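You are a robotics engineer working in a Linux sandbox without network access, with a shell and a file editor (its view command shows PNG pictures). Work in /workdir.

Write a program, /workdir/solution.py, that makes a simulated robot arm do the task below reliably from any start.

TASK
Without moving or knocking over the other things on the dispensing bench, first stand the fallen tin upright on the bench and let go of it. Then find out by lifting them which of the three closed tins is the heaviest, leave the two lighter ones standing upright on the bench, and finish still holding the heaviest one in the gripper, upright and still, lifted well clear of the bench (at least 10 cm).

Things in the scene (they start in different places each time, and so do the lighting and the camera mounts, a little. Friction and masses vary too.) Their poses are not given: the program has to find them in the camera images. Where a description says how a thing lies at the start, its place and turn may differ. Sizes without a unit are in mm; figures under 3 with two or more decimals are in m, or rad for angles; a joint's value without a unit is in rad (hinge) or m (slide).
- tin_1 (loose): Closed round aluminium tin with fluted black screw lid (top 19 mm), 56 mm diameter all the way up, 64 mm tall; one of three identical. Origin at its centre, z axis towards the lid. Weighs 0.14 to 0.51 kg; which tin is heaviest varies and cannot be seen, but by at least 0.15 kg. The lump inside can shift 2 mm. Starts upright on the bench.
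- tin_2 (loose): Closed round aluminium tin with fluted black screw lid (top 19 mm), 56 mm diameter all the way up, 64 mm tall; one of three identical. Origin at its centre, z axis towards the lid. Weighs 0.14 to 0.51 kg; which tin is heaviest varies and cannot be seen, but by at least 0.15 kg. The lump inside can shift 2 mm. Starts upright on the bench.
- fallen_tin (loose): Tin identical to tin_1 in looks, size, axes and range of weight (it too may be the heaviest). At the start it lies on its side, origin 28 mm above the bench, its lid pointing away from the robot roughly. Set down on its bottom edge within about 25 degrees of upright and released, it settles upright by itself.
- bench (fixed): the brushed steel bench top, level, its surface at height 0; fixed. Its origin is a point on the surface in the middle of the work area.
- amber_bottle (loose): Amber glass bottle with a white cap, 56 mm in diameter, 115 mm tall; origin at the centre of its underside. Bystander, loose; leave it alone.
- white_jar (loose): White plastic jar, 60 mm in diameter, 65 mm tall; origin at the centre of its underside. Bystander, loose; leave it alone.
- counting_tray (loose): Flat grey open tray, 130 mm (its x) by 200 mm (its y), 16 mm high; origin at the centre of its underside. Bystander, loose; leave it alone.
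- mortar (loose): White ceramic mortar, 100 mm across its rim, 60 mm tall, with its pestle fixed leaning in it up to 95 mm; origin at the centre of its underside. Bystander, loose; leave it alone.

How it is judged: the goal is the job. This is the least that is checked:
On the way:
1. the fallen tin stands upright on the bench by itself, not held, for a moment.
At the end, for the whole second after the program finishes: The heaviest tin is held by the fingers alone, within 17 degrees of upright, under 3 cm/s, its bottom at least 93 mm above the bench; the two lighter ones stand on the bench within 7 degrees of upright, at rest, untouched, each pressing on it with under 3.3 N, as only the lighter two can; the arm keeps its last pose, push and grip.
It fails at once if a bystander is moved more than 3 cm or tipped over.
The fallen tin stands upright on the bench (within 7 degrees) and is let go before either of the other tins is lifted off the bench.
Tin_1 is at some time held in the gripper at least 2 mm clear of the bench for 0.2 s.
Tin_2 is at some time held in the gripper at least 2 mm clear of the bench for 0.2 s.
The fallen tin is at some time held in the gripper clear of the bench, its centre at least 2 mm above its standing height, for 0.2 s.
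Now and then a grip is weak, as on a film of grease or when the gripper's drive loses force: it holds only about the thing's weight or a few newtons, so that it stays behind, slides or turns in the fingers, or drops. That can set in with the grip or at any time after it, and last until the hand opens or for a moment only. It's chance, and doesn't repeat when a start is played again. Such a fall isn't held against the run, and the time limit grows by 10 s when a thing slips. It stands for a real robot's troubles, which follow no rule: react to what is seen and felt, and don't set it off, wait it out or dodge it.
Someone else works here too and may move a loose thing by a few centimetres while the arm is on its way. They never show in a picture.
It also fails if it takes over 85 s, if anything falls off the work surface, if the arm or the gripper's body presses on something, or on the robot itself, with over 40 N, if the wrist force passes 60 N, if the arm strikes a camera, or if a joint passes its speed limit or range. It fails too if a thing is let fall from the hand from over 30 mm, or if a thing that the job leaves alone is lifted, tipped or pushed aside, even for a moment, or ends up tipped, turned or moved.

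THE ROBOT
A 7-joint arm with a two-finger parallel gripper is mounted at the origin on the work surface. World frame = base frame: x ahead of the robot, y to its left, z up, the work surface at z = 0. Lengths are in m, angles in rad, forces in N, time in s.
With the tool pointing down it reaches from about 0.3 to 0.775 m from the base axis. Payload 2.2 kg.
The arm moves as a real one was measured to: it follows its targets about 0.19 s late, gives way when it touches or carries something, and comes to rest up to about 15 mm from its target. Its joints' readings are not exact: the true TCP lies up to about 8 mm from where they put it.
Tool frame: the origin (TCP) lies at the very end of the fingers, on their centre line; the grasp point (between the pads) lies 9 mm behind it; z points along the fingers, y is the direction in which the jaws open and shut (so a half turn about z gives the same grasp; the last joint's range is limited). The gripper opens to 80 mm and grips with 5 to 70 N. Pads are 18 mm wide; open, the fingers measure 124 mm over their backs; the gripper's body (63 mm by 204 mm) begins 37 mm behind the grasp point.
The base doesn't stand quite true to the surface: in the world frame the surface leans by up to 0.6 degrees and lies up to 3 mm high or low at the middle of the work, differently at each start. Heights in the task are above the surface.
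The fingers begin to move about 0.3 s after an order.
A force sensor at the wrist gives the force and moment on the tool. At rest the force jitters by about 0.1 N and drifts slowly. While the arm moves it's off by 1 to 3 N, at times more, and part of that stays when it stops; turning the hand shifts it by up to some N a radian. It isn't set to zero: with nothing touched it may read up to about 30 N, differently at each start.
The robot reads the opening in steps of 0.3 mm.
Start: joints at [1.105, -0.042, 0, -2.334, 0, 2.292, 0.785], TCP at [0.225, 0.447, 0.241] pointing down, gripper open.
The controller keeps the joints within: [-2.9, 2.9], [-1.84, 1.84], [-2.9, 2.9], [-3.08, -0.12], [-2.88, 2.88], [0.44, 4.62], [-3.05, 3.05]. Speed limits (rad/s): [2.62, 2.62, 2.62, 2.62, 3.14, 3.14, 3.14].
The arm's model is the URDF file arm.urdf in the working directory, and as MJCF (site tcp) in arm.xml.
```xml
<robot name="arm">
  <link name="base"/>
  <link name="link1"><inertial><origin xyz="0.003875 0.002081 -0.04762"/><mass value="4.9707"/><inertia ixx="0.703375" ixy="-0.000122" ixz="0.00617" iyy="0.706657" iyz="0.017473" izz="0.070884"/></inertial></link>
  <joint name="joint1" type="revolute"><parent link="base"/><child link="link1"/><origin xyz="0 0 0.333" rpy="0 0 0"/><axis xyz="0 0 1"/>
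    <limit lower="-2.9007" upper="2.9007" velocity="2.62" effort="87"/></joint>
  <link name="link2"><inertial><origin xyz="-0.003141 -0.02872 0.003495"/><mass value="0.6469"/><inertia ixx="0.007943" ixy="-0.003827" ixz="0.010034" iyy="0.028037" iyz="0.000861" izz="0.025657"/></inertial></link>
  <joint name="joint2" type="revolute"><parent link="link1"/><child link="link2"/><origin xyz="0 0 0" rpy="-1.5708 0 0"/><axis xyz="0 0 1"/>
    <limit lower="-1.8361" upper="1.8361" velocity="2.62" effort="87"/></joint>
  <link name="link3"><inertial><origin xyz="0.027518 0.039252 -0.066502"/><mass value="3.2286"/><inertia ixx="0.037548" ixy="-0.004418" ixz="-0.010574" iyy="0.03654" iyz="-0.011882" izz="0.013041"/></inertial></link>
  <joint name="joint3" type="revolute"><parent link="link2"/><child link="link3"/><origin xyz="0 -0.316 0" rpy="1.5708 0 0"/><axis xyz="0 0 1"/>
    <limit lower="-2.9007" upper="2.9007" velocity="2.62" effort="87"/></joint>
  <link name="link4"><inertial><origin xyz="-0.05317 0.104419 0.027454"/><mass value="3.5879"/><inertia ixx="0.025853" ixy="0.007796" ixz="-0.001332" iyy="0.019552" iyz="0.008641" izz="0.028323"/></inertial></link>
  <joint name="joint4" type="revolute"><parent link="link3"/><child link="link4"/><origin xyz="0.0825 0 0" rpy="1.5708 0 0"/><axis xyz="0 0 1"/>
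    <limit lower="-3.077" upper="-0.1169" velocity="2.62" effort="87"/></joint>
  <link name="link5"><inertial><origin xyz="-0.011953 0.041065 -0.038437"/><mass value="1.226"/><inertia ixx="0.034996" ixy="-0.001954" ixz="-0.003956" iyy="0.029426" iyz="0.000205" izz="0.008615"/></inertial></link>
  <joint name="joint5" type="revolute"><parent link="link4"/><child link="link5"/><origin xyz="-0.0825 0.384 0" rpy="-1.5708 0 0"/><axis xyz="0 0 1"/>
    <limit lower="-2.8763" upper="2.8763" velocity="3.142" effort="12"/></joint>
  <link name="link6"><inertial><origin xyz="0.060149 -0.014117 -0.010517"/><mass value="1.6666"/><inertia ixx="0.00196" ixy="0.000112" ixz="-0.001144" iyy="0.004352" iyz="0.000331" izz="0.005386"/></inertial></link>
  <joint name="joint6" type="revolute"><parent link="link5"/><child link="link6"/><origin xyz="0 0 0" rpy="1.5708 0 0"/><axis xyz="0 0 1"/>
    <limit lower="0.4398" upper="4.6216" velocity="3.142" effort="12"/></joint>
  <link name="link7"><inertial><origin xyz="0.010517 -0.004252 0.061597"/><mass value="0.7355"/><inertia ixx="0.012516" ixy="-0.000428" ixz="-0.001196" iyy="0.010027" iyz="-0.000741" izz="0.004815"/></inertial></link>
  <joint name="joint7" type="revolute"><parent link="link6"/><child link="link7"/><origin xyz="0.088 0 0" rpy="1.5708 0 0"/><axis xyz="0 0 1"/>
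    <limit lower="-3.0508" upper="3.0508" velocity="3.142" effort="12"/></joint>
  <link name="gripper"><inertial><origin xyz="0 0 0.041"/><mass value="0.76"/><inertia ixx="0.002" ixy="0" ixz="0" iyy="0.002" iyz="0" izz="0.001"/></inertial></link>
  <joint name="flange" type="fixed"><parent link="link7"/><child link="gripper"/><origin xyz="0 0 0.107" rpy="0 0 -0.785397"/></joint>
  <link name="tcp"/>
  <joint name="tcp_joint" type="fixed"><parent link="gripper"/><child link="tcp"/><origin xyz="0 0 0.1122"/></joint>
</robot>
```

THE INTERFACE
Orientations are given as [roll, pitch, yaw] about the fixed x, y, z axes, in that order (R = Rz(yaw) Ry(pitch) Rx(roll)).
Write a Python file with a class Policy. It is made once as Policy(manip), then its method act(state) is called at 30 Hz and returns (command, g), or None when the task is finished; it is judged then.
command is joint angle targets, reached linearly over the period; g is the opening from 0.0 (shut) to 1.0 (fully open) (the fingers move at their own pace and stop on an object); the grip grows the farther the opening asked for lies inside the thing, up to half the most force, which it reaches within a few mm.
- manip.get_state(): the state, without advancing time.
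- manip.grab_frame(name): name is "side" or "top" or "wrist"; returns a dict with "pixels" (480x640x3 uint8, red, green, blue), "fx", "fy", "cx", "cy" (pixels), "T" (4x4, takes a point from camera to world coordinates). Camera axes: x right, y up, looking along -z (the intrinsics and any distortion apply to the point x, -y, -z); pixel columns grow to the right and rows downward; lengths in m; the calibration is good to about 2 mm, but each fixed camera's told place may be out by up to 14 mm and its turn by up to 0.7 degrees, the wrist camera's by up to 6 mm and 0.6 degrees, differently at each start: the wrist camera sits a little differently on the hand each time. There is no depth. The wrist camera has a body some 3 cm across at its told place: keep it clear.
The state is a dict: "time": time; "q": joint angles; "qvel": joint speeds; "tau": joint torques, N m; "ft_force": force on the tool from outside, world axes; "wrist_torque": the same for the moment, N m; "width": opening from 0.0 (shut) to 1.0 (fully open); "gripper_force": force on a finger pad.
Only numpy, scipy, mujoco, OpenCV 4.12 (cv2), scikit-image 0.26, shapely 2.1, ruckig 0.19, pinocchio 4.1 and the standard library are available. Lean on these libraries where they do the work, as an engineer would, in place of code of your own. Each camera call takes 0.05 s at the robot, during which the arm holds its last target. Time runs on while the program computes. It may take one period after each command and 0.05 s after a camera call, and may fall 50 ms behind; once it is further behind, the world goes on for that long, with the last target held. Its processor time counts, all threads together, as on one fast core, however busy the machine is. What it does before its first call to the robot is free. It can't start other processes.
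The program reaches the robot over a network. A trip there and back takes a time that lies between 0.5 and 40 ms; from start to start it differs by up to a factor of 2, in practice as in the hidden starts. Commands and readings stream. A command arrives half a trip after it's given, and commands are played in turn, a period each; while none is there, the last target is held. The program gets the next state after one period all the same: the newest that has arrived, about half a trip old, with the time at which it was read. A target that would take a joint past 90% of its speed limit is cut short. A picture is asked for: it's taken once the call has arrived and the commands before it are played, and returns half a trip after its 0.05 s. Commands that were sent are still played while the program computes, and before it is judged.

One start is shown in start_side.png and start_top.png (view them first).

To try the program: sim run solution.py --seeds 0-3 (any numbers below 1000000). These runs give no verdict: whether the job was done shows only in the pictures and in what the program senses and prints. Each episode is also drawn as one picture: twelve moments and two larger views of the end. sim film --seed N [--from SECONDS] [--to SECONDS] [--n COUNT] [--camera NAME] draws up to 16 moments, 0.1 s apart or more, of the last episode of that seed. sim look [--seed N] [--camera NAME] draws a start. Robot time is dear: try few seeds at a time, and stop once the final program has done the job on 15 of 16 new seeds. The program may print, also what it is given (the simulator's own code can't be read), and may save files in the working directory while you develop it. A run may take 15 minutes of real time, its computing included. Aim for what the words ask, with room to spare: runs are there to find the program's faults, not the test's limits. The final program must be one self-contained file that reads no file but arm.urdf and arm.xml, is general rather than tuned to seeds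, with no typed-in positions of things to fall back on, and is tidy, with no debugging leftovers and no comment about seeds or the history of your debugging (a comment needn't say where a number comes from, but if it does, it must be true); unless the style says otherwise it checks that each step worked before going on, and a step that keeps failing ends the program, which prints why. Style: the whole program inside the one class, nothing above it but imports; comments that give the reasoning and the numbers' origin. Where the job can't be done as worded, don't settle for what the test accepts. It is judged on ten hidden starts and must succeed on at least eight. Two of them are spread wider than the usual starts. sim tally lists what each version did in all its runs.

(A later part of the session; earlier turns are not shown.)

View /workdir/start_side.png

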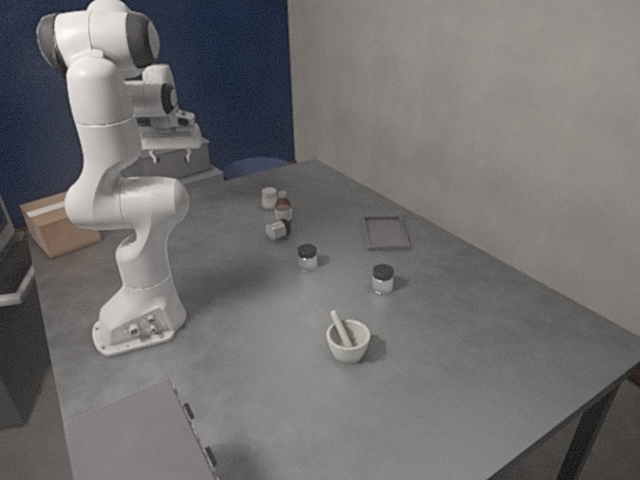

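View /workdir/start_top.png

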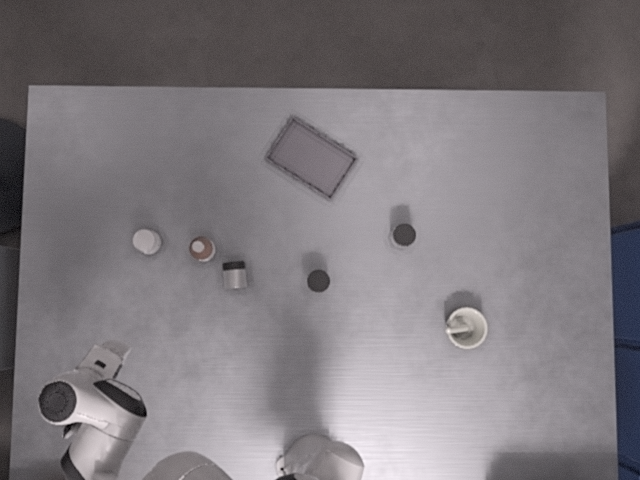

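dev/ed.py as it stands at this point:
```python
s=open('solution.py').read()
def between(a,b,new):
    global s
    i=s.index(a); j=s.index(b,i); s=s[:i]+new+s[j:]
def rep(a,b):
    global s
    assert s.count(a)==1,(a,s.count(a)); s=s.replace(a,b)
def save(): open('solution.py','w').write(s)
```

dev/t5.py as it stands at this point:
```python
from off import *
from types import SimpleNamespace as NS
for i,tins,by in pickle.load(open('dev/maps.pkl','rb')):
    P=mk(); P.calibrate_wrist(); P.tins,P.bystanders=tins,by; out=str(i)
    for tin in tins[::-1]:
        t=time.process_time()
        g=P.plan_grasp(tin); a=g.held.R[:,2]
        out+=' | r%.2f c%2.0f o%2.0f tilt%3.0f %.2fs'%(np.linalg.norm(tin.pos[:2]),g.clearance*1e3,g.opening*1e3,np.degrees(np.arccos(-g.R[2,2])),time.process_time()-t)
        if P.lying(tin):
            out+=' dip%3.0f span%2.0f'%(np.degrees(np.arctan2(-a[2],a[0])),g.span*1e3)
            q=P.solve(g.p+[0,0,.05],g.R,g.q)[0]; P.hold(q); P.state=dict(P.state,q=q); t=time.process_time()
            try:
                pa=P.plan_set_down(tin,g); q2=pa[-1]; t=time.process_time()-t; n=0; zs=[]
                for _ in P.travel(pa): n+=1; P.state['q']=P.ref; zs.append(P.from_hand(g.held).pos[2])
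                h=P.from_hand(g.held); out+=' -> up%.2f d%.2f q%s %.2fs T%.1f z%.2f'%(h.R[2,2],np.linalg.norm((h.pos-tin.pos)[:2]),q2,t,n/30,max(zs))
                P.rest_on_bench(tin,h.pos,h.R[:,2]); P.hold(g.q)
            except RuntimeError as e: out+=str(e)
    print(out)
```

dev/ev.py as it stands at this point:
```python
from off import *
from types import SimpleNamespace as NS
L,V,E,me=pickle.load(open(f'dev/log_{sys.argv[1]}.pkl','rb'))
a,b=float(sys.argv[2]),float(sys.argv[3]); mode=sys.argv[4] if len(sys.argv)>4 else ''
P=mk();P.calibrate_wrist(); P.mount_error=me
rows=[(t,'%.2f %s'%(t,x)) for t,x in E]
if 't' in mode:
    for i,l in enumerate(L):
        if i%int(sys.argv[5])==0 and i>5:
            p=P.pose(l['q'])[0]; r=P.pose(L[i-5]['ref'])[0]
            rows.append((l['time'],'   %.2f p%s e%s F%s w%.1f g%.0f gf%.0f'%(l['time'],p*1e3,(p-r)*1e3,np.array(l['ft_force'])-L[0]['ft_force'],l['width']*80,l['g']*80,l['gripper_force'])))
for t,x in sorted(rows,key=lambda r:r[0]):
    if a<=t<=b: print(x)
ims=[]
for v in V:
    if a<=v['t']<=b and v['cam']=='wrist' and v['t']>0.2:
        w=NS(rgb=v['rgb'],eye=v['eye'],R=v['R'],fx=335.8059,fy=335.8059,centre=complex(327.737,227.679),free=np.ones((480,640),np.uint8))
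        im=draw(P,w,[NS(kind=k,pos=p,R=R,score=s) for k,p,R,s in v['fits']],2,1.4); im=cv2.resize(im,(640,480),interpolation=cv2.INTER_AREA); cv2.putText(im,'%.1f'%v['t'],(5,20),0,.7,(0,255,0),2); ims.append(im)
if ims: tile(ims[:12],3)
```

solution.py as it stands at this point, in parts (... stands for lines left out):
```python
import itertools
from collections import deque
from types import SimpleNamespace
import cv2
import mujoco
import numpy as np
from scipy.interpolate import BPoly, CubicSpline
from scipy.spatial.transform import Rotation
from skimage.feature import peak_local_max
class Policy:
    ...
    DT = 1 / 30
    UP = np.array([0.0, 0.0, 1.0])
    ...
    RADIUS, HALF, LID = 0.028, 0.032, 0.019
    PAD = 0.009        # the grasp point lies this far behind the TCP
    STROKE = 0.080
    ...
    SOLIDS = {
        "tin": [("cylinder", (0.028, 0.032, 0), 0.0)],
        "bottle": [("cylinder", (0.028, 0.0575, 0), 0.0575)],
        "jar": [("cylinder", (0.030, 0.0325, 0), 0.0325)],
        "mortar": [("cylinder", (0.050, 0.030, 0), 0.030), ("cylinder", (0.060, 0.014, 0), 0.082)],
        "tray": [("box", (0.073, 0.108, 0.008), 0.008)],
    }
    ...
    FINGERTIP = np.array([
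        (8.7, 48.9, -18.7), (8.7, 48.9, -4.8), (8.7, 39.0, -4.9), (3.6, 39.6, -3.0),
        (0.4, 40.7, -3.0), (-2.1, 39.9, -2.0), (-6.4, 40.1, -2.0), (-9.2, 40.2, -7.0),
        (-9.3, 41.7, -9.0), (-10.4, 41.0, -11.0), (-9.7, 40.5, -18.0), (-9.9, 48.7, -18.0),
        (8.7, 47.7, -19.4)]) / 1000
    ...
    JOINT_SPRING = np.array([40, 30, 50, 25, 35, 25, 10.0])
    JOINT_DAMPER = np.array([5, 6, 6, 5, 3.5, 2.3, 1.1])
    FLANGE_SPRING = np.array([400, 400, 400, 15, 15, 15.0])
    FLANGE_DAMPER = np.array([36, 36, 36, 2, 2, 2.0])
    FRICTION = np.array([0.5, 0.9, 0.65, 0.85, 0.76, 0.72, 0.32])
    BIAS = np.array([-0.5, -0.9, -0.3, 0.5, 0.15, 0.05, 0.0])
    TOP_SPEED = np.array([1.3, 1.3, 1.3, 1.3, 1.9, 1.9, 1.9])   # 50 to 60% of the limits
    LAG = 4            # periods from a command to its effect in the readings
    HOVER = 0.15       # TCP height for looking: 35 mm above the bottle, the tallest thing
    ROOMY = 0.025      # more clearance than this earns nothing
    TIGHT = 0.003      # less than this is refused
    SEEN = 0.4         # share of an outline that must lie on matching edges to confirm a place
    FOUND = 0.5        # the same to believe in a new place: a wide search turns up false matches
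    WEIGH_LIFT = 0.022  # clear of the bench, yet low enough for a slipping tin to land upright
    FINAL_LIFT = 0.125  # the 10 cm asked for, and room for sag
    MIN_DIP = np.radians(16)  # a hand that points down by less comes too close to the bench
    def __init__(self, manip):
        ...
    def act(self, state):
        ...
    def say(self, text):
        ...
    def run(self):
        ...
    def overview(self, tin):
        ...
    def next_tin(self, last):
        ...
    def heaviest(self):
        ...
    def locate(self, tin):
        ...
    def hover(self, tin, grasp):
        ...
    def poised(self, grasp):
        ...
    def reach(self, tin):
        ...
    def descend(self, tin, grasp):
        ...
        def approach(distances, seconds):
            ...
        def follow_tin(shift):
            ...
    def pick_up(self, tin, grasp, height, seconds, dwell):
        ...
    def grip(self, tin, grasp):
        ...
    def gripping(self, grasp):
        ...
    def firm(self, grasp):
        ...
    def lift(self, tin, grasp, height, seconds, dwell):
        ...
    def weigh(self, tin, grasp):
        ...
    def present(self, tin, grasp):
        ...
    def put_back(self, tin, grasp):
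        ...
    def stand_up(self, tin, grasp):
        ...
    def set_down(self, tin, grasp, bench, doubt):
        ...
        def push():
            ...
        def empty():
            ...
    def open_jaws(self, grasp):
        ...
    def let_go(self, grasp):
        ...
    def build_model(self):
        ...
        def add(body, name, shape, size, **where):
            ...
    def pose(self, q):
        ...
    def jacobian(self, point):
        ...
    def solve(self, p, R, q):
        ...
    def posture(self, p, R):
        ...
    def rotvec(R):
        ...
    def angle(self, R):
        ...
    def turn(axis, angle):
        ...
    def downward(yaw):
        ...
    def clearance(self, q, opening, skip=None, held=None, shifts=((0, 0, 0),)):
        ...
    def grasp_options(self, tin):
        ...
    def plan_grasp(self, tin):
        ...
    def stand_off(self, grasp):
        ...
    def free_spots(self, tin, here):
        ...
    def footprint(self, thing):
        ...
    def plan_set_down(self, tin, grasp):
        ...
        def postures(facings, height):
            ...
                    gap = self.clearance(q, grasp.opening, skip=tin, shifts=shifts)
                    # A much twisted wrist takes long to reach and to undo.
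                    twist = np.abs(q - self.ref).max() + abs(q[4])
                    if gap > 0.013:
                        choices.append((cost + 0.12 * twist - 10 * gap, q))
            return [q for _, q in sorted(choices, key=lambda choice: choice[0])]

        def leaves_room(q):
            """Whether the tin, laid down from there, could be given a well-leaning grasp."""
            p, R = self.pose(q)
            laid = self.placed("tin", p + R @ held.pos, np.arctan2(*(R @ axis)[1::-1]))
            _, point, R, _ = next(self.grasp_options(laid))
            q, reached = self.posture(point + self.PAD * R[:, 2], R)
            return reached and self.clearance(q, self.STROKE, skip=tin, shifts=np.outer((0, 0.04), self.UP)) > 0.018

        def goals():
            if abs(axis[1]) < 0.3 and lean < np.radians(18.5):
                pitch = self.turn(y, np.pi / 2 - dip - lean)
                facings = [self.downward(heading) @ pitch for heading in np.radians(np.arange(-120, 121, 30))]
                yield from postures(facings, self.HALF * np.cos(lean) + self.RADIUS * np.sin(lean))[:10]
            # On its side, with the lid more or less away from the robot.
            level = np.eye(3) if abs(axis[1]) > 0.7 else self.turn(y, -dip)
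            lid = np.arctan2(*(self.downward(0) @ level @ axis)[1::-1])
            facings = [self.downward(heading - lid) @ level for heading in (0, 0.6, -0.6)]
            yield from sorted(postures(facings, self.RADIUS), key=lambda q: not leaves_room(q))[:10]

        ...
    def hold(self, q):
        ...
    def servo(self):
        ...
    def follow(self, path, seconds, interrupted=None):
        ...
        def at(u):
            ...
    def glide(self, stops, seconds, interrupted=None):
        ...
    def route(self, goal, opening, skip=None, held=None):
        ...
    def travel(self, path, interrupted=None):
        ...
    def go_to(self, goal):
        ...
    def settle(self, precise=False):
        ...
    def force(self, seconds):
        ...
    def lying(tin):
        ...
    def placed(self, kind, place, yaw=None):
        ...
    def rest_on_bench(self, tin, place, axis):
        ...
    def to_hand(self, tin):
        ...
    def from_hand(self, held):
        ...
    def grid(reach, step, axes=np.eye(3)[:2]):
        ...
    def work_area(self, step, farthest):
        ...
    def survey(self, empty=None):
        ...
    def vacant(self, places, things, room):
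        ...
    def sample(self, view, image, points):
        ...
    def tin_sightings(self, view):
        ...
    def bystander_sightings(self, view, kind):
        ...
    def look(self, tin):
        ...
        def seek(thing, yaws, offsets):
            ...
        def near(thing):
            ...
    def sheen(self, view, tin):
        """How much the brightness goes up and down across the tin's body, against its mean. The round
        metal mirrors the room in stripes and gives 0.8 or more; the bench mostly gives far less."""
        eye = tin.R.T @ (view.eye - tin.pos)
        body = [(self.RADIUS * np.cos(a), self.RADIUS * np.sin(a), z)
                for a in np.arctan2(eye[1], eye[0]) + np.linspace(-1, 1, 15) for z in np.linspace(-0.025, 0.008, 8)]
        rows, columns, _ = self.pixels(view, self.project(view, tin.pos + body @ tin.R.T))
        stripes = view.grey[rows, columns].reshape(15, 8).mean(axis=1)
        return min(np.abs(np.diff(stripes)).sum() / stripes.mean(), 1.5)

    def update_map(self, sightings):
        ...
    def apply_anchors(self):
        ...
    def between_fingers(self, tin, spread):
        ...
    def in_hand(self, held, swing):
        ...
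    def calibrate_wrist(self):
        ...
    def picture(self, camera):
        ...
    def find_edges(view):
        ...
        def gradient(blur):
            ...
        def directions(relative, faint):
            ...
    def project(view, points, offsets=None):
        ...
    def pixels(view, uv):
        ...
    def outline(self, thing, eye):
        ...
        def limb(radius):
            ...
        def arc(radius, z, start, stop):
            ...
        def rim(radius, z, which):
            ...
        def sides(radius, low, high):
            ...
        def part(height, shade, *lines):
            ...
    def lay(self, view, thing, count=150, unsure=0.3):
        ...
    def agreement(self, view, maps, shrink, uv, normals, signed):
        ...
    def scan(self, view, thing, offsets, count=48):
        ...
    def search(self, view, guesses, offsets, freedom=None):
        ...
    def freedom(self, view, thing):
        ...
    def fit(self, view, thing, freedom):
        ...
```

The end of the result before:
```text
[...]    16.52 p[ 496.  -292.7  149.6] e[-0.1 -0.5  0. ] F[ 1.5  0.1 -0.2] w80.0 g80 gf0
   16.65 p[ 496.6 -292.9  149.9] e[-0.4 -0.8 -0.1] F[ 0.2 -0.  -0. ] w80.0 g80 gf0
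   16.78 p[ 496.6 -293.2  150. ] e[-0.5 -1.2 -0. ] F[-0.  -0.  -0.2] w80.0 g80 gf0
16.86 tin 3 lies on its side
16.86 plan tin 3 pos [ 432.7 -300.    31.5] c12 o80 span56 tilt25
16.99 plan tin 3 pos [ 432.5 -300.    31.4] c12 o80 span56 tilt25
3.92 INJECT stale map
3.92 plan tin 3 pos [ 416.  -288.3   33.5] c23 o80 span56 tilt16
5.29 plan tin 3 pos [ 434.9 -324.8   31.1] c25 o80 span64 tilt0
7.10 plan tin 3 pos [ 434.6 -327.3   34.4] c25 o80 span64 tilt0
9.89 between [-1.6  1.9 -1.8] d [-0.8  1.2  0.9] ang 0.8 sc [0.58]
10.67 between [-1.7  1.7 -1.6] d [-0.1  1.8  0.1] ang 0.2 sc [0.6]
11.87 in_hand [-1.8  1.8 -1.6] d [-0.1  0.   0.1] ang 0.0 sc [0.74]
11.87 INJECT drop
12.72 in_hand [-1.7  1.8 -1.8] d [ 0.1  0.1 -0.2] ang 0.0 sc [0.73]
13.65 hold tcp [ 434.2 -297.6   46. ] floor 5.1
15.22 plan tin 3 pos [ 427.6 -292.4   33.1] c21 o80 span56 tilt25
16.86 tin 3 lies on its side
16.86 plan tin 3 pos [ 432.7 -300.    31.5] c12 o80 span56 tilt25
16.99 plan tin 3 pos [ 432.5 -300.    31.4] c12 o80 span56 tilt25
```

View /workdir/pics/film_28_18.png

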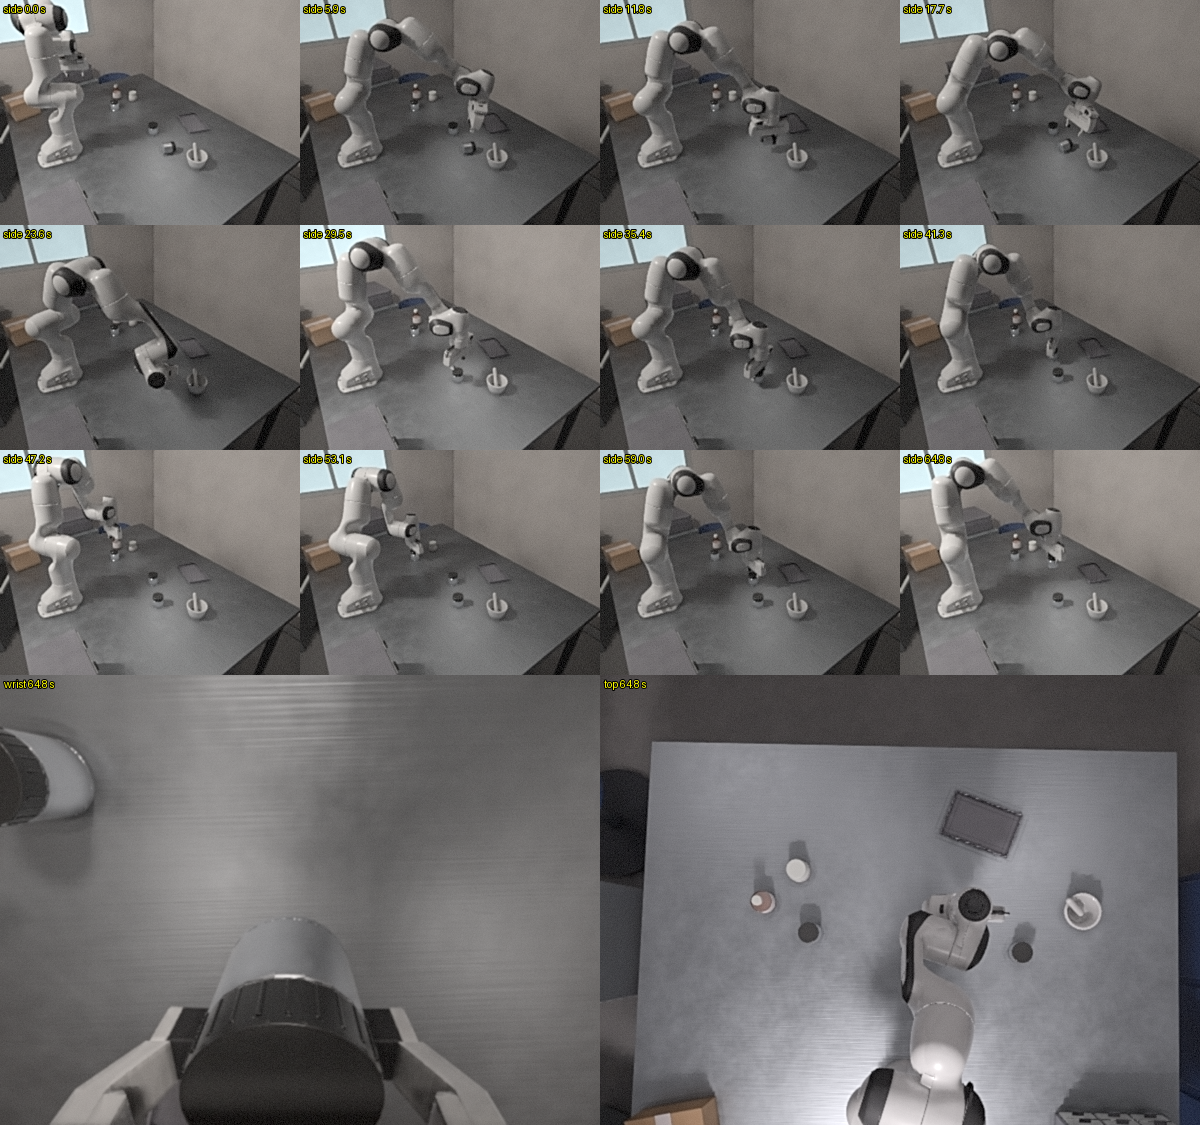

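```bash
cd /workdir && cat > dev/ed18.py <<'EOF'
from ed import *
rep('''        def leaves_room(q):
            """Whether the tin, laid down from there, could be given a well-leaning grasp."""''','''        def room_left(q):
            """The clearance for a well-leaning grasp, once the tin is laid down from there."""''')
rep('''            return reached and self.clearance(q, self.STROKE, skip=tin, shifts=np.outer((0, 0.04), self.UP)) > 0.018''',
'''            return reached * self.clearance(q, self.STROKE, skip=tin, shifts=np.outer((0, 0.04), self.UP))''')
rep("key=lambda q: not leaves_room(q))","key=lambda q: -room_left(q))")
save()
EOF
PYTHONPATH=dev python dev/ed18.py; python dev/t5.py | grep -E "up0.00|rror|no " | cut -c1-220
for m in turn final; do (cat solution.py dev/wrap.py; sed "s/'@'/'$m'/" dev/wrap2.py) > dev/inject_$m.py; done
sim run dev/inject_turn.py --seeds 19-20
```

```text
1 | r0.55 c25 o80 tilt  0 0.03s dip 42 span64 -> up0.00 d0.16 q[ 0.7  0.4  0.  -2.3 -0.   2.7 -0.2] 0.03s T1.1 z0.08 | r0.67 c25 o80 tilt  0 0.01s | r0.46 c25 o80 tilt  0 0.01s
7 | r0.56 c25 o80 tilt  0 0.03s dip 32 span64 -> up0.00 d0.06 q[-0.3  0.6  0.  -2.  -0.   2.6  1.8] 0.03s T0.7 z0.08 | r0.53 c25 o80 tilt  0 0.03s | r0.53 c25 o80 tilt  0 0.01s
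56 | r0.70 c25 o80 tilt  0 0.03s dip 63 span64 -> up0.00 d0.22 q[ 0.6  0.4  0.  -2.3 -0.   2.7 -0.2] 0.03s T1.4 z0.15 | r0.57 c25 o80 tilt  0 0.01s | r0.45 c25 o80 tilt  0 0.01s
58 | r0.61 c25 o80 tilt 15 0.03s dip 56 span64 -> up0.00 d0.09 q[-0.6  0.4  0.  -2.3 -0.   2.7 -0.2] 0.04s T1.3 z0.08 | r0.51 c25 o80 tilt  0 0.02s | r0.54 c25 o80 tilt  0 0.02s
61 | r0.56 c25 o80 tilt  0 0.03s dip 71 span64 -> up0.00 d0.09 q[-0.7  0.3  0.  -2.5 -0.   2.8  3. ] 0.03s T0.9 z0.08 | r0.51 c25 o80 tilt  0 0.01s | r0.51 c25 o80 tilt  0 0.01s
65 | r0.59 c25 o80 tilt  0 0.02s dip108 span64 -> up0.00 d0.11 q[-0.4  0.3  0.  -2.5 -0.   2.8 -0.2] 0.03s T0.9 z0.08 | r0.52 c25 o80 tilt  0 0.01s | r0.47 c25 o80 tilt  0 0.01s
71 | r0.64 c25 o80 tilt  0 0.03s dip 40 span64 -> up0.00 d0.06 q[ 0.4  0.6  0.  -2.  -0.   2.6  1.8] 0.03s T0.7 z0.08 | r0.64 c25 o80 tilt  0 0.01s | r0.61 c25 o80 tilt  0 0.01s
78 | r0.45 c25 o80 tilt 15 0.03s dip 44 span64 -> up0.00 d0.10 q[-0.3  0.3  0.  -2.5 -0.   2.8 -1.4] 0.03s T0.9 z0.08 | r0.45 c25 o80 tilt  0 0.01s | r0.48 c25 o80 tilt  0 0.01s
83 | r0.57 c25 o80 tilt  0 0.03s dip 68 span64 -> up0.00 d0.10 q[-0.   0.6  0.  -2.  -0.   2.6 -1.4] 0.03s T1.3 z0.08 | r0.68 c25 o80 tilt  0 0.01s | r0.53 c25 o80 tilt  0 0.01s
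84 | r0.61 c22 o80 tilt  0 0.04s dip 22 span64 -> up0.00 d0.14 q[-0.3  0.3  0.  -2.5 -0.   2.8 -0.2] 0.03s T1.6 z0.08 | r0.70 c25 o80 tilt  0 0.01s | r0.44 c25 o80 tilt  0 0.01s
94 | r0.51 c24 o80 tilt 16 0.03s dip-16 span56 -> up0.00 d0.09 q[-0.5  0.5 -0.3 -2.3 -0.4  3.   1.8] 0.04s T2.1 z0.10 | r0.55 c25 o80 tilt  0 0.01s | r0.50 c25 o80 tilt  0 0.02s
101 | r0.57 c25 o80 tilt 15 0.04s dip117 span64 -> up0.00 d0.09 q[ 0.4  0.5  0.  -2.2 -0.   2.7  3. ] 0.04s T0.8 z0.08 | r0.63 c25 o80 tilt  0 0.01s | r0.57 c25 o80 tilt  0 0.01s
102 | r0.54 c23 o80 tilt 16 0.03s dip-16 span56 -> up0.00 d0.12 q[-0.5  0.5 -0.3 -2.3 -0.4  3.   1.8] 0.04s T1.6 z0.10 | r0.61 c25 o80 tilt  0 0.01s | r0.56 c25 o80 tilt  0 0.01s
105 | r0.60 c19 o80 tilt  0 0.04s dip 60 span64 -> up0.00 d0.11 q[-0.2  0.4  0.  -2.3 -0.   2.7 -1.4] 0.03s T0.9 z0.08 | r0.65 c25 o80 tilt  0 0.01s | r0.59 c25 o80 tilt  0 0.01s
106 | r0.56 c25 o80 tilt  0 0.03s dip 37 span64 -> up0.00 d0.10 q[ 0.3  0.6  0.  -2.  -0.   2.6 -1.4] 0.03s T1.3 z0.08 | r0.55 c23 o80 tilt  0 0.02s | r0.45 c25 o80 tilt  0 0.01s
112 | r0.46 c24 o80 tilt 16 0.03s dip-16 span56 -> up0.00 d0.15 q[-0.   0.5  0.2 -2.2  0.3  2.9 -0.2] 0.04s T1.1 z0.08 | r0.59 c25 o80 tilt  0 0.01s | r0.54 c25 o80 tilt  0 0.01s
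115 | r0.49 c25 o80 tilt 15 0.03s dip 32 span64 -> up0.00 d0.13 q[ 0.2  0.6  0.  -2.  -0.   2.6  1.8] 0.03s T1.0 z0.08 | r0.61 c25 o80 tilt  0 0.01s | r0.51 c25 o80 tilt  0 0.01s
136 | r0.58 c15 o80 tilt  0 0.04s dip 88 span64 -> up0.00 d0.24 q[-0.8  0.3  0.  -2.5 -0.   2.8 -0.2] 0.03s T1.6 z0.19 | r0.66 c25 o80 tilt  0 0.01s | r0.54 c25 o80 tilt  0 0.01s
154 | r0.54 c24 o80 tilt 16 0.02s dip-16 span56 -> up0.00 d0.10 q[ 0.6  0.5 -0.2 -2.2 -0.3  2.9  1.7] 0.04s T1.2 z0.14 | r0.53 c25 o80 tilt  0 0.01s | r0.51 c25 o80 tilt  0 0.01s
seed 19: ran (68.37 s, 3.47 s of it while the program computed)
  peaks (forces smoothed over 0.04 s; joint_speed as a share of its limit): {'wrist_N': 11.2, 'joint_speed': 0.63}
  printed:
    log 47060
      2.7 s  INJECT stale map
      9.9 s  INJECT drop
     11.6 s  tin 3 slipped in the grip
     15.6 s  tin 3 is not where expected; surveying the bench
     17.5 s  tin 3 lies on its side
     32.1 s  tin 3 stands upright
     36.9 s  tin 3 weighs 2.48 N
     46.6 s  tin 1 weighs 4.62 N
     55.9 s  tin 2 weighs 1.91 N
     65.3 s  tin 1 weighs 4.81 N
     67.0 s  holding the heaviest, tin 1
seed 20: ran (61.73 s, 3.06 s of it while the program computed)
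  peaks (forces smoothed over 0.04 s; joint_speed as a share of its limit): {'wrist_N': 8.91, 'joint_speed': 0.62}
  printed:
    log 91929
      3.9 s  INJECT stale map
     11.0 s  INJECT drop
     12.8 s  tin 3 slipped in the grip
     17.0 s  tin 3 is not where expected; surveying the bench
     20.1 s  tin 3 lies on its side
     35.4 s  tin 3 stands upright
     40.2 s  tin 3 weighs 2.50 N
     49.5 s  tin 2 weighs 1.69 N
     58.7 s  tin 1 weighs 4.79 N
     60.3 s  holding the heaviest, tin 1
seed 19 drawn, picture: /workdir/pics/film_30_19.png
seed 20 drawn, picture: /workdir/pics/film_30_20.png
2 run
```

View /workdir/pics/film_30_20.png

```bash
cd /workdir && python dev/ev.py 47060 9 33 | cut -c1-150; python dev/ev.py 91929 10 36 | cut -c1-150
```

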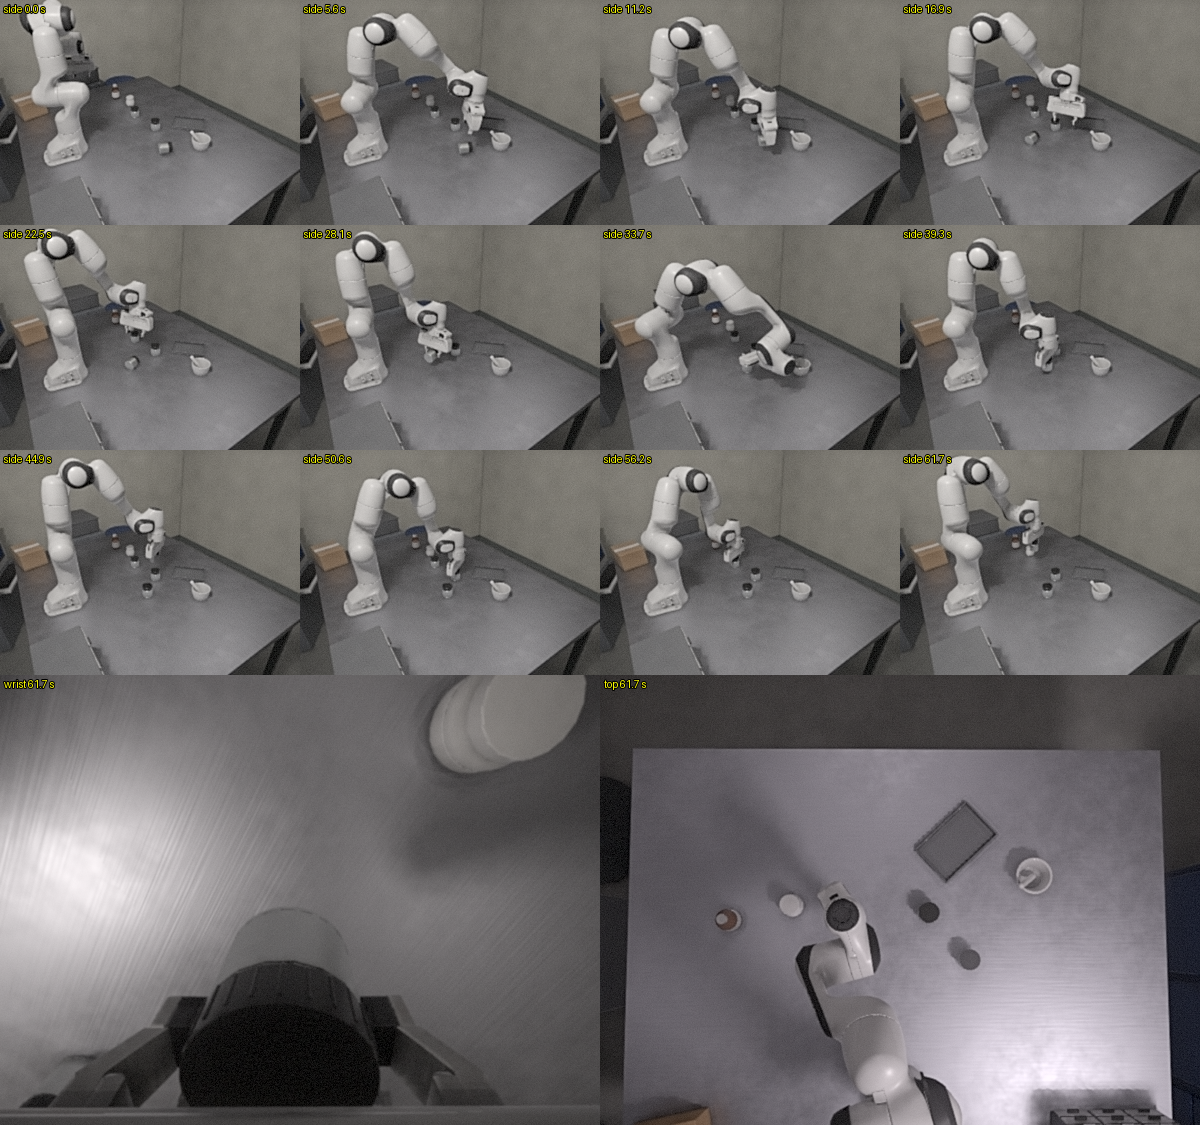

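```text
9.86 in_hand [-14.   -0.2  -0.8] d [ 0.1  0.  -0. ] ang 0.0 sc [0.84]
9.86 INJECT drop
11.59 tin 3 slipped in the grip
14.39 plan tin 3 pos [434.4 245.8  30.8] c23 o80 span56 tilt25
15.58 tin 3 is not where expected; surveying the bench
17.48 tin 3 lies on its side
17.48 plan tin 3 pos [358.  299.4  30.8] c19 o80 span56 tilt0
20.03 plan tin 3 pos [357.1 300.   29.9] c18 o80 span56 tilt0
22.75 between [-2.7 -0.9 -5.5] d [-0.  -0.5 -0.1] ang 0.7 sc [0.78]
23.62 between [-2.7  0.4 -5.7] d [ 0.   0.4 -0.1] ang 0.2 sc [0.82]
24.81 in_hand [-2.5  0.3 -5.9] d [ 0.3 -0.  -0.2] ang 0.0 sc [0.87]
27.52 in_hand [-2.8  0.4 -5.3] d [-0.3  0.1  0.6] ang 0.0 sc [0.86]
28.95 hold tcp [391.3 272.6  38.4] floor 2.8
30.58 plan tin 3 pos [396.5 271.   34.8] c25 o80 span56 tilt0
32.15 tin 3 stands upright
32.15 plan tin 3 pos [399.9 273.8  36.2] c25 o80 span56 tilt0
32.27 plan tin 3 pos [400.1 273.9  36. ] c25 o80 span56 tilt0
11.04 in_hand [-2.1  0.2 -6.5] d [ 0.3 -0.  -0.2] ang 0.0 sc [0.83]
11.04 INJECT drop
12.78 tin 3 slipped in the grip
15.57 plan tin 3 pos [ 377.5 -278.3   33.2] c23 o80 span56 tilt25
17.01 tin 3 is not where expected; surveying the bench
20.05 tin 3 lies on its side
20.05 plan tin 3 pos [ 296.5 -113.8   33.2] c24 o80 span56 tilt16
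23.25 plan tin 3 pos [ 302.  -119.8   31. ] c22 o80 span56 tilt16
26.02 between [-10.6  -1.6  -2.8] d [ 0.3 -0.5  0. ] ang 0.2 sc [0.84]
26.85 between [-11.    0.   -2.9] d [-0.5  0.   0.3] ang 0.6 sc [0.84]
28.05 in_hand [-11.   -0.1  -3.1] d [ 0.  -0.1 -0.1] ang 0.0 sc [0.82]
30.83 in_hand [-10.8   0.   -3.2] d [ 0.2  0.1 -0.1] ang 0.0 sc [0.8]
32.23 hold tcp [ 351.  -186.4   41.9] floor 4.3
33.87 plan tin 3 pos [ 351.5 -192.6   36.3] c25 o80 span56 tilt0
35.43 tin 3 stands upright
35.43 plan tin 3 pos [ 356.3 -192.5   36.2] c25 o80 span56 tilt0
35.57 plan tin 3 pos [ 356.4 -192.5   36.2] c25 o80 span56 tilt0
```

```bash
cd /workdir && sed -i 's/metal mirrors the room in stripes and gives 0.8 or more; the bench mostly gives far less/metal mirrors the room in stripes and gives about 0.8 or more; the bench mostly far less/' solution.py && awk 'length>118{print FILENAME": "FNR": "length}' solution.py; grep -niE "seed|debug|todo|pickle|open\(" solution.py; python - <<'EOF'
import ast,re
src=open('solution.py').read(); t=ast.parse(src)
print([type(n).__name__ for n in t.body])
c=t.body[-1]
for n in c.body:
    names=[n.name] if isinstance(n,ast.FunctionDef) else [x.id for x in ast.walk(n) if isinstance(x,ast.Name) and isinstance(x.ctx,ast.Store)]
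    for k in names:
        if not re.search(r'self\.'+k+r'\b',src): print('unused',k)
    if isinstance(n,ast.FunctionDef):
        st={x.id for x in ast.walk(n) if isinstance(x,ast.Name) and isinstance(x.ctx,ast.Store)}|{a.arg for a in n.args.args}; ld={x.id for x in ast.walk(n) if isinstance(x,ast.Name) and isinstance(x.ctx,ast.Load)}
        if st-ld-{'_'}: print(n.name,st-ld-{'_'})
EOF
sed -n 935,1000p solution.py
```

```text
['Import', 'ImportFrom', 'ImportFrom', 'Import', 'Import', 'Import', 'ImportFrom', 'ImportFrom', 'ImportFrom', 'ClassDef']
unused __init__
unused act
                # Its lid is white, unlike a round shadow, and evenly lit, unlike a tin's shiny side.
                lid = self.sample(view, view.tone, fits[-1].pos + self.grid(0.018, 0.006) + 0.065 * self.UP)
                fits[-1].score += min(lid.mean(), 0.1) - 3 * lid.std()
        return fits

    def look(self, tin):
        """Correct the map from the wrist camera. Returns whether the tin was seen."""
        view = self.picture("wrist")
        # The search covers the top camera's error, or a shove of a few centimetres.
        offsets = self.grid(0.064, 0.004)
        others = [other for other in self.tins if other is not tin]

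        def seek(thing, yaws, offsets):
            for other in (other for other in self.tins + self.bystanders if other is not thing):
                offsets = offsets[np.linalg.norm((thing.pos + offsets - other.pos)[:, :2], axis=1) > 0.035]
            return self.search(view, [self.placed(thing.kind, thing.pos, yaw) for yaw in yaws], offsets)

        def near(thing):
            if thing.kind == "tin" and not self.lying(thing):
                return [None]
            axis = thing.R[:, 2 if thing.kind == "tin" else 0]
            return np.arctan2(axis[1], axis[0]) + np.array([0, -0.17, 0.17] if thing.kind == "tin" else [0])

        seen = seek(tin, near(tin), offsets)
        if seen.score < 0.7:   # it may have fallen over or been turned
            tries = [seen, seek(tin, [None], offsets), seek(tin, np.radians(np.arange(0, 360, 15)), offsets)]
            seen = max(tries, key=lambda thing: thing.score)
        if self.lying(seen):   # the lid alone looks alike from both ends, and a shadow can pass for the rest
            axis = seen.R[:, 2]
            turned = self.placed("tin", seen.pos + (2 * self.HALF - self.LID) * axis, np.arctan2(-axis[1], -axis[0]))
            seen = max(seen, self.search(view, [turned], self.grid(0.008, 0.004)),
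                       key=lambda thing: thing.score + 0.2 * self.sheen(view, thing))
        if seen.score < (self.SEEN if np.linalg.norm(seen.pos - tin.pos) < 0.008 else self.FOUND):
            return False
        self.floors.append(seen.pos[2] - (self.RADIUS if self.lying(seen) else self.HALF))
        self.floor = np.median(self.floors)

        sightings = [(tin, seen)]
        for thing in others + self.bystanders:
            # At a shallow angle a small error in the camera's turn makes a large one in the place.
            sight = view.eye - thing.pos
            if sight[2] > 0.6 * np.linalg.norm(sight) and self.lay(view, thing)[2].mean() > 0.6:
                found = seek(thing, near(thing), self.grid(0.048, 0.004))
                if found.score > self.FOUND:
                    sightings.append((thing, found))
        self.update_map(sightings)
        return True

    def sheen(self, view, tin):
        """How much the brightness goes up and down across the tin's body, against its mean. The round
        metal mirrors the room in stripes and gives about 0.8 or more; the bench mostly far less."""
        eye = tin.R.T @ (view.eye - tin.pos)
        body = [(self.RADIUS * np.cos(a), self.RADIUS * np.sin(a), z)
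                for a in np.arctan2(eye[1], eye[0]) + np.linspace(-1, 1, 15) for z in np.linspace(-0.025, 0.008, 8)]
        rows, columns, _ = self.pixels(view, self.project(view, tin.pos + body @ tin.R.T))
        stripes = view.grey[rows, columns].reshape(15, 8).mean(axis=1)
        return min(np.abs(np.diff(stripes)).sum() / stripes.mean(), 1.5)

    def update_map(self, sightings):
        """Take over what the wrist camera saw. The top camera's error changes only slowly across
        the bench, so a thing not yet seen is moved along with the nearest one that has been."""
        fresh = [(thing.mapped, (found.pos - thing.mapped) * (1, 1, 0))
                 for thing, found in sightings if thing.mapped is not None and thing.kind != "tray"]
        if fresh and not self.anchors:
            # The first sighting is of the tin being approached, the likeliest to have been shoved.
            self.top_error = np.median([shift for _, shift in fresh[1:] or fresh], axis=0)
```

```bash
cd /workdir && sim run solution.py --seeds 200-203
```

```text
seed 200: ran (48.21 s, 1.77 s of it while the program computed)
  peaks (forces smoothed over 0.04 s; joint_speed as a share of its limit): {'wrist_N': 8.88, 'joint_speed': 0.6}
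  printed:
     19.3 s  tin 3 stands upright
     24.0 s  tin 3 weighs 1.86 N
     33.3 s  tin 1 weighs 2.40 N
     42.5 s  the grip on tin 2 is weak; gripping again
     45.2 s  tin 2 weighs 4.59 N
     46.9 s  holding the heaviest, tin 2
seed 201: ran (67.13 s, 2.42 s of it while the program computed)
  peaks (forces smoothed over 0.04 s; joint_speed as a share of its limit): {'wrist_N': 8.08, 'joint_speed': 0.61}
  printed:
     17.5 s  tin 3 lies on its side
     26.5 s  tin 3 turned in the grip
     31.8 s  tin 3 stands upright
     36.5 s  tin 3 weighs 2.51 N
     46.1 s  tin 1 weighs 4.88 N
     55.1 s  tin 2 weighs 1.74 N
     64.2 s  tin 1 weighs 4.92 N
     65.8 s  holding the heaviest, tin 1
seed 202: ran (53.16 s, 1.88 s of it while the program computed)
  peaks (forces smoothed over 0.04 s; joint_speed as a share of its limit): {'wrist_N': 8.44, 'joint_speed': 0.61}
  printed:
     17.9 s  tin 3 stands upright
     22.6 s  tin 3 weighs 2.27 N
     31.7 s  tin 2 weighs 4.68 N
     40.9 s  tin 1 weighs 1.95 N
     50.2 s  tin 2 weighs 4.58 N
     51.9 s  holding the heaviest, tin 2
seed 203: ran (45.95 s, 1.95 s of it while the program computed)
  peaks (forces smoothed over 0.04 s; joint_speed as a share of its limit): {'wrist_N': 9.07, 'joint_speed': 0.61}
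  printed:
     18.5 s  tin 3 stands upright
     23.3 s  tin 3 weighs 1.76 N
     32.8 s  tin 1 weighs 2.37 N
     43.0 s  tin 2 weighs 4.56 N
     44.6 s  holding the heaviest, tin 2
seed 200 drawn, picture: /workdir/pics/film_34_200.png
seed 201 drawn, picture: /workdir/pics/film_34_201.png
seed 202 drawn, picture: /workdir/pics/film_34_202.png
seed 203 drawn, picture: /workdir/pics/film_34_203.png
4 run
```

View /workdir/pics/film_34_201.png

```bash
cd /workdir && sim film --seed 201 --from 22 --to 30 --n 12 --camera wrist; sim film --seed 200 --from 0 --to 48 --n 2 --camera top; sim film --help
```

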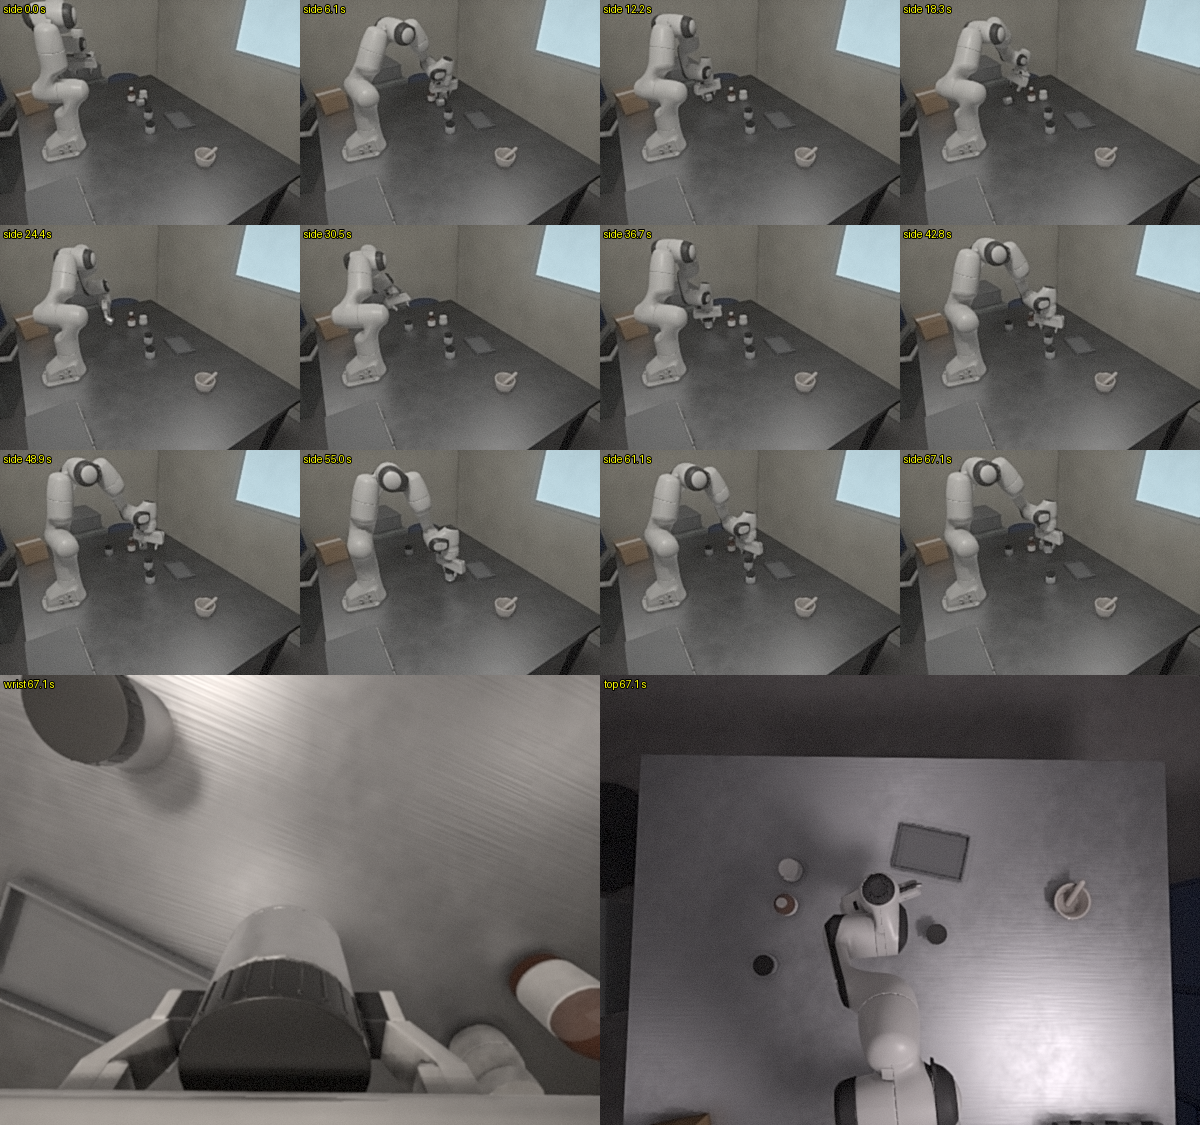

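```text
picture: /workdir/pics/part_0_201.png
picture: /workdir/pics/part_1_200.png
usage: sim film [-h] [--seed SEED] [--from START] [--to STOP] [--n N]
                [--camera CAMERA]

options:
  -h, --help       show this help message and exit
  --seed SEED
  --from START
  --to STOP
  --n N
  --camera CAMERA
```

View /workdir/pics/part_0_201.png

View /workdir/pics/part_1_200.png

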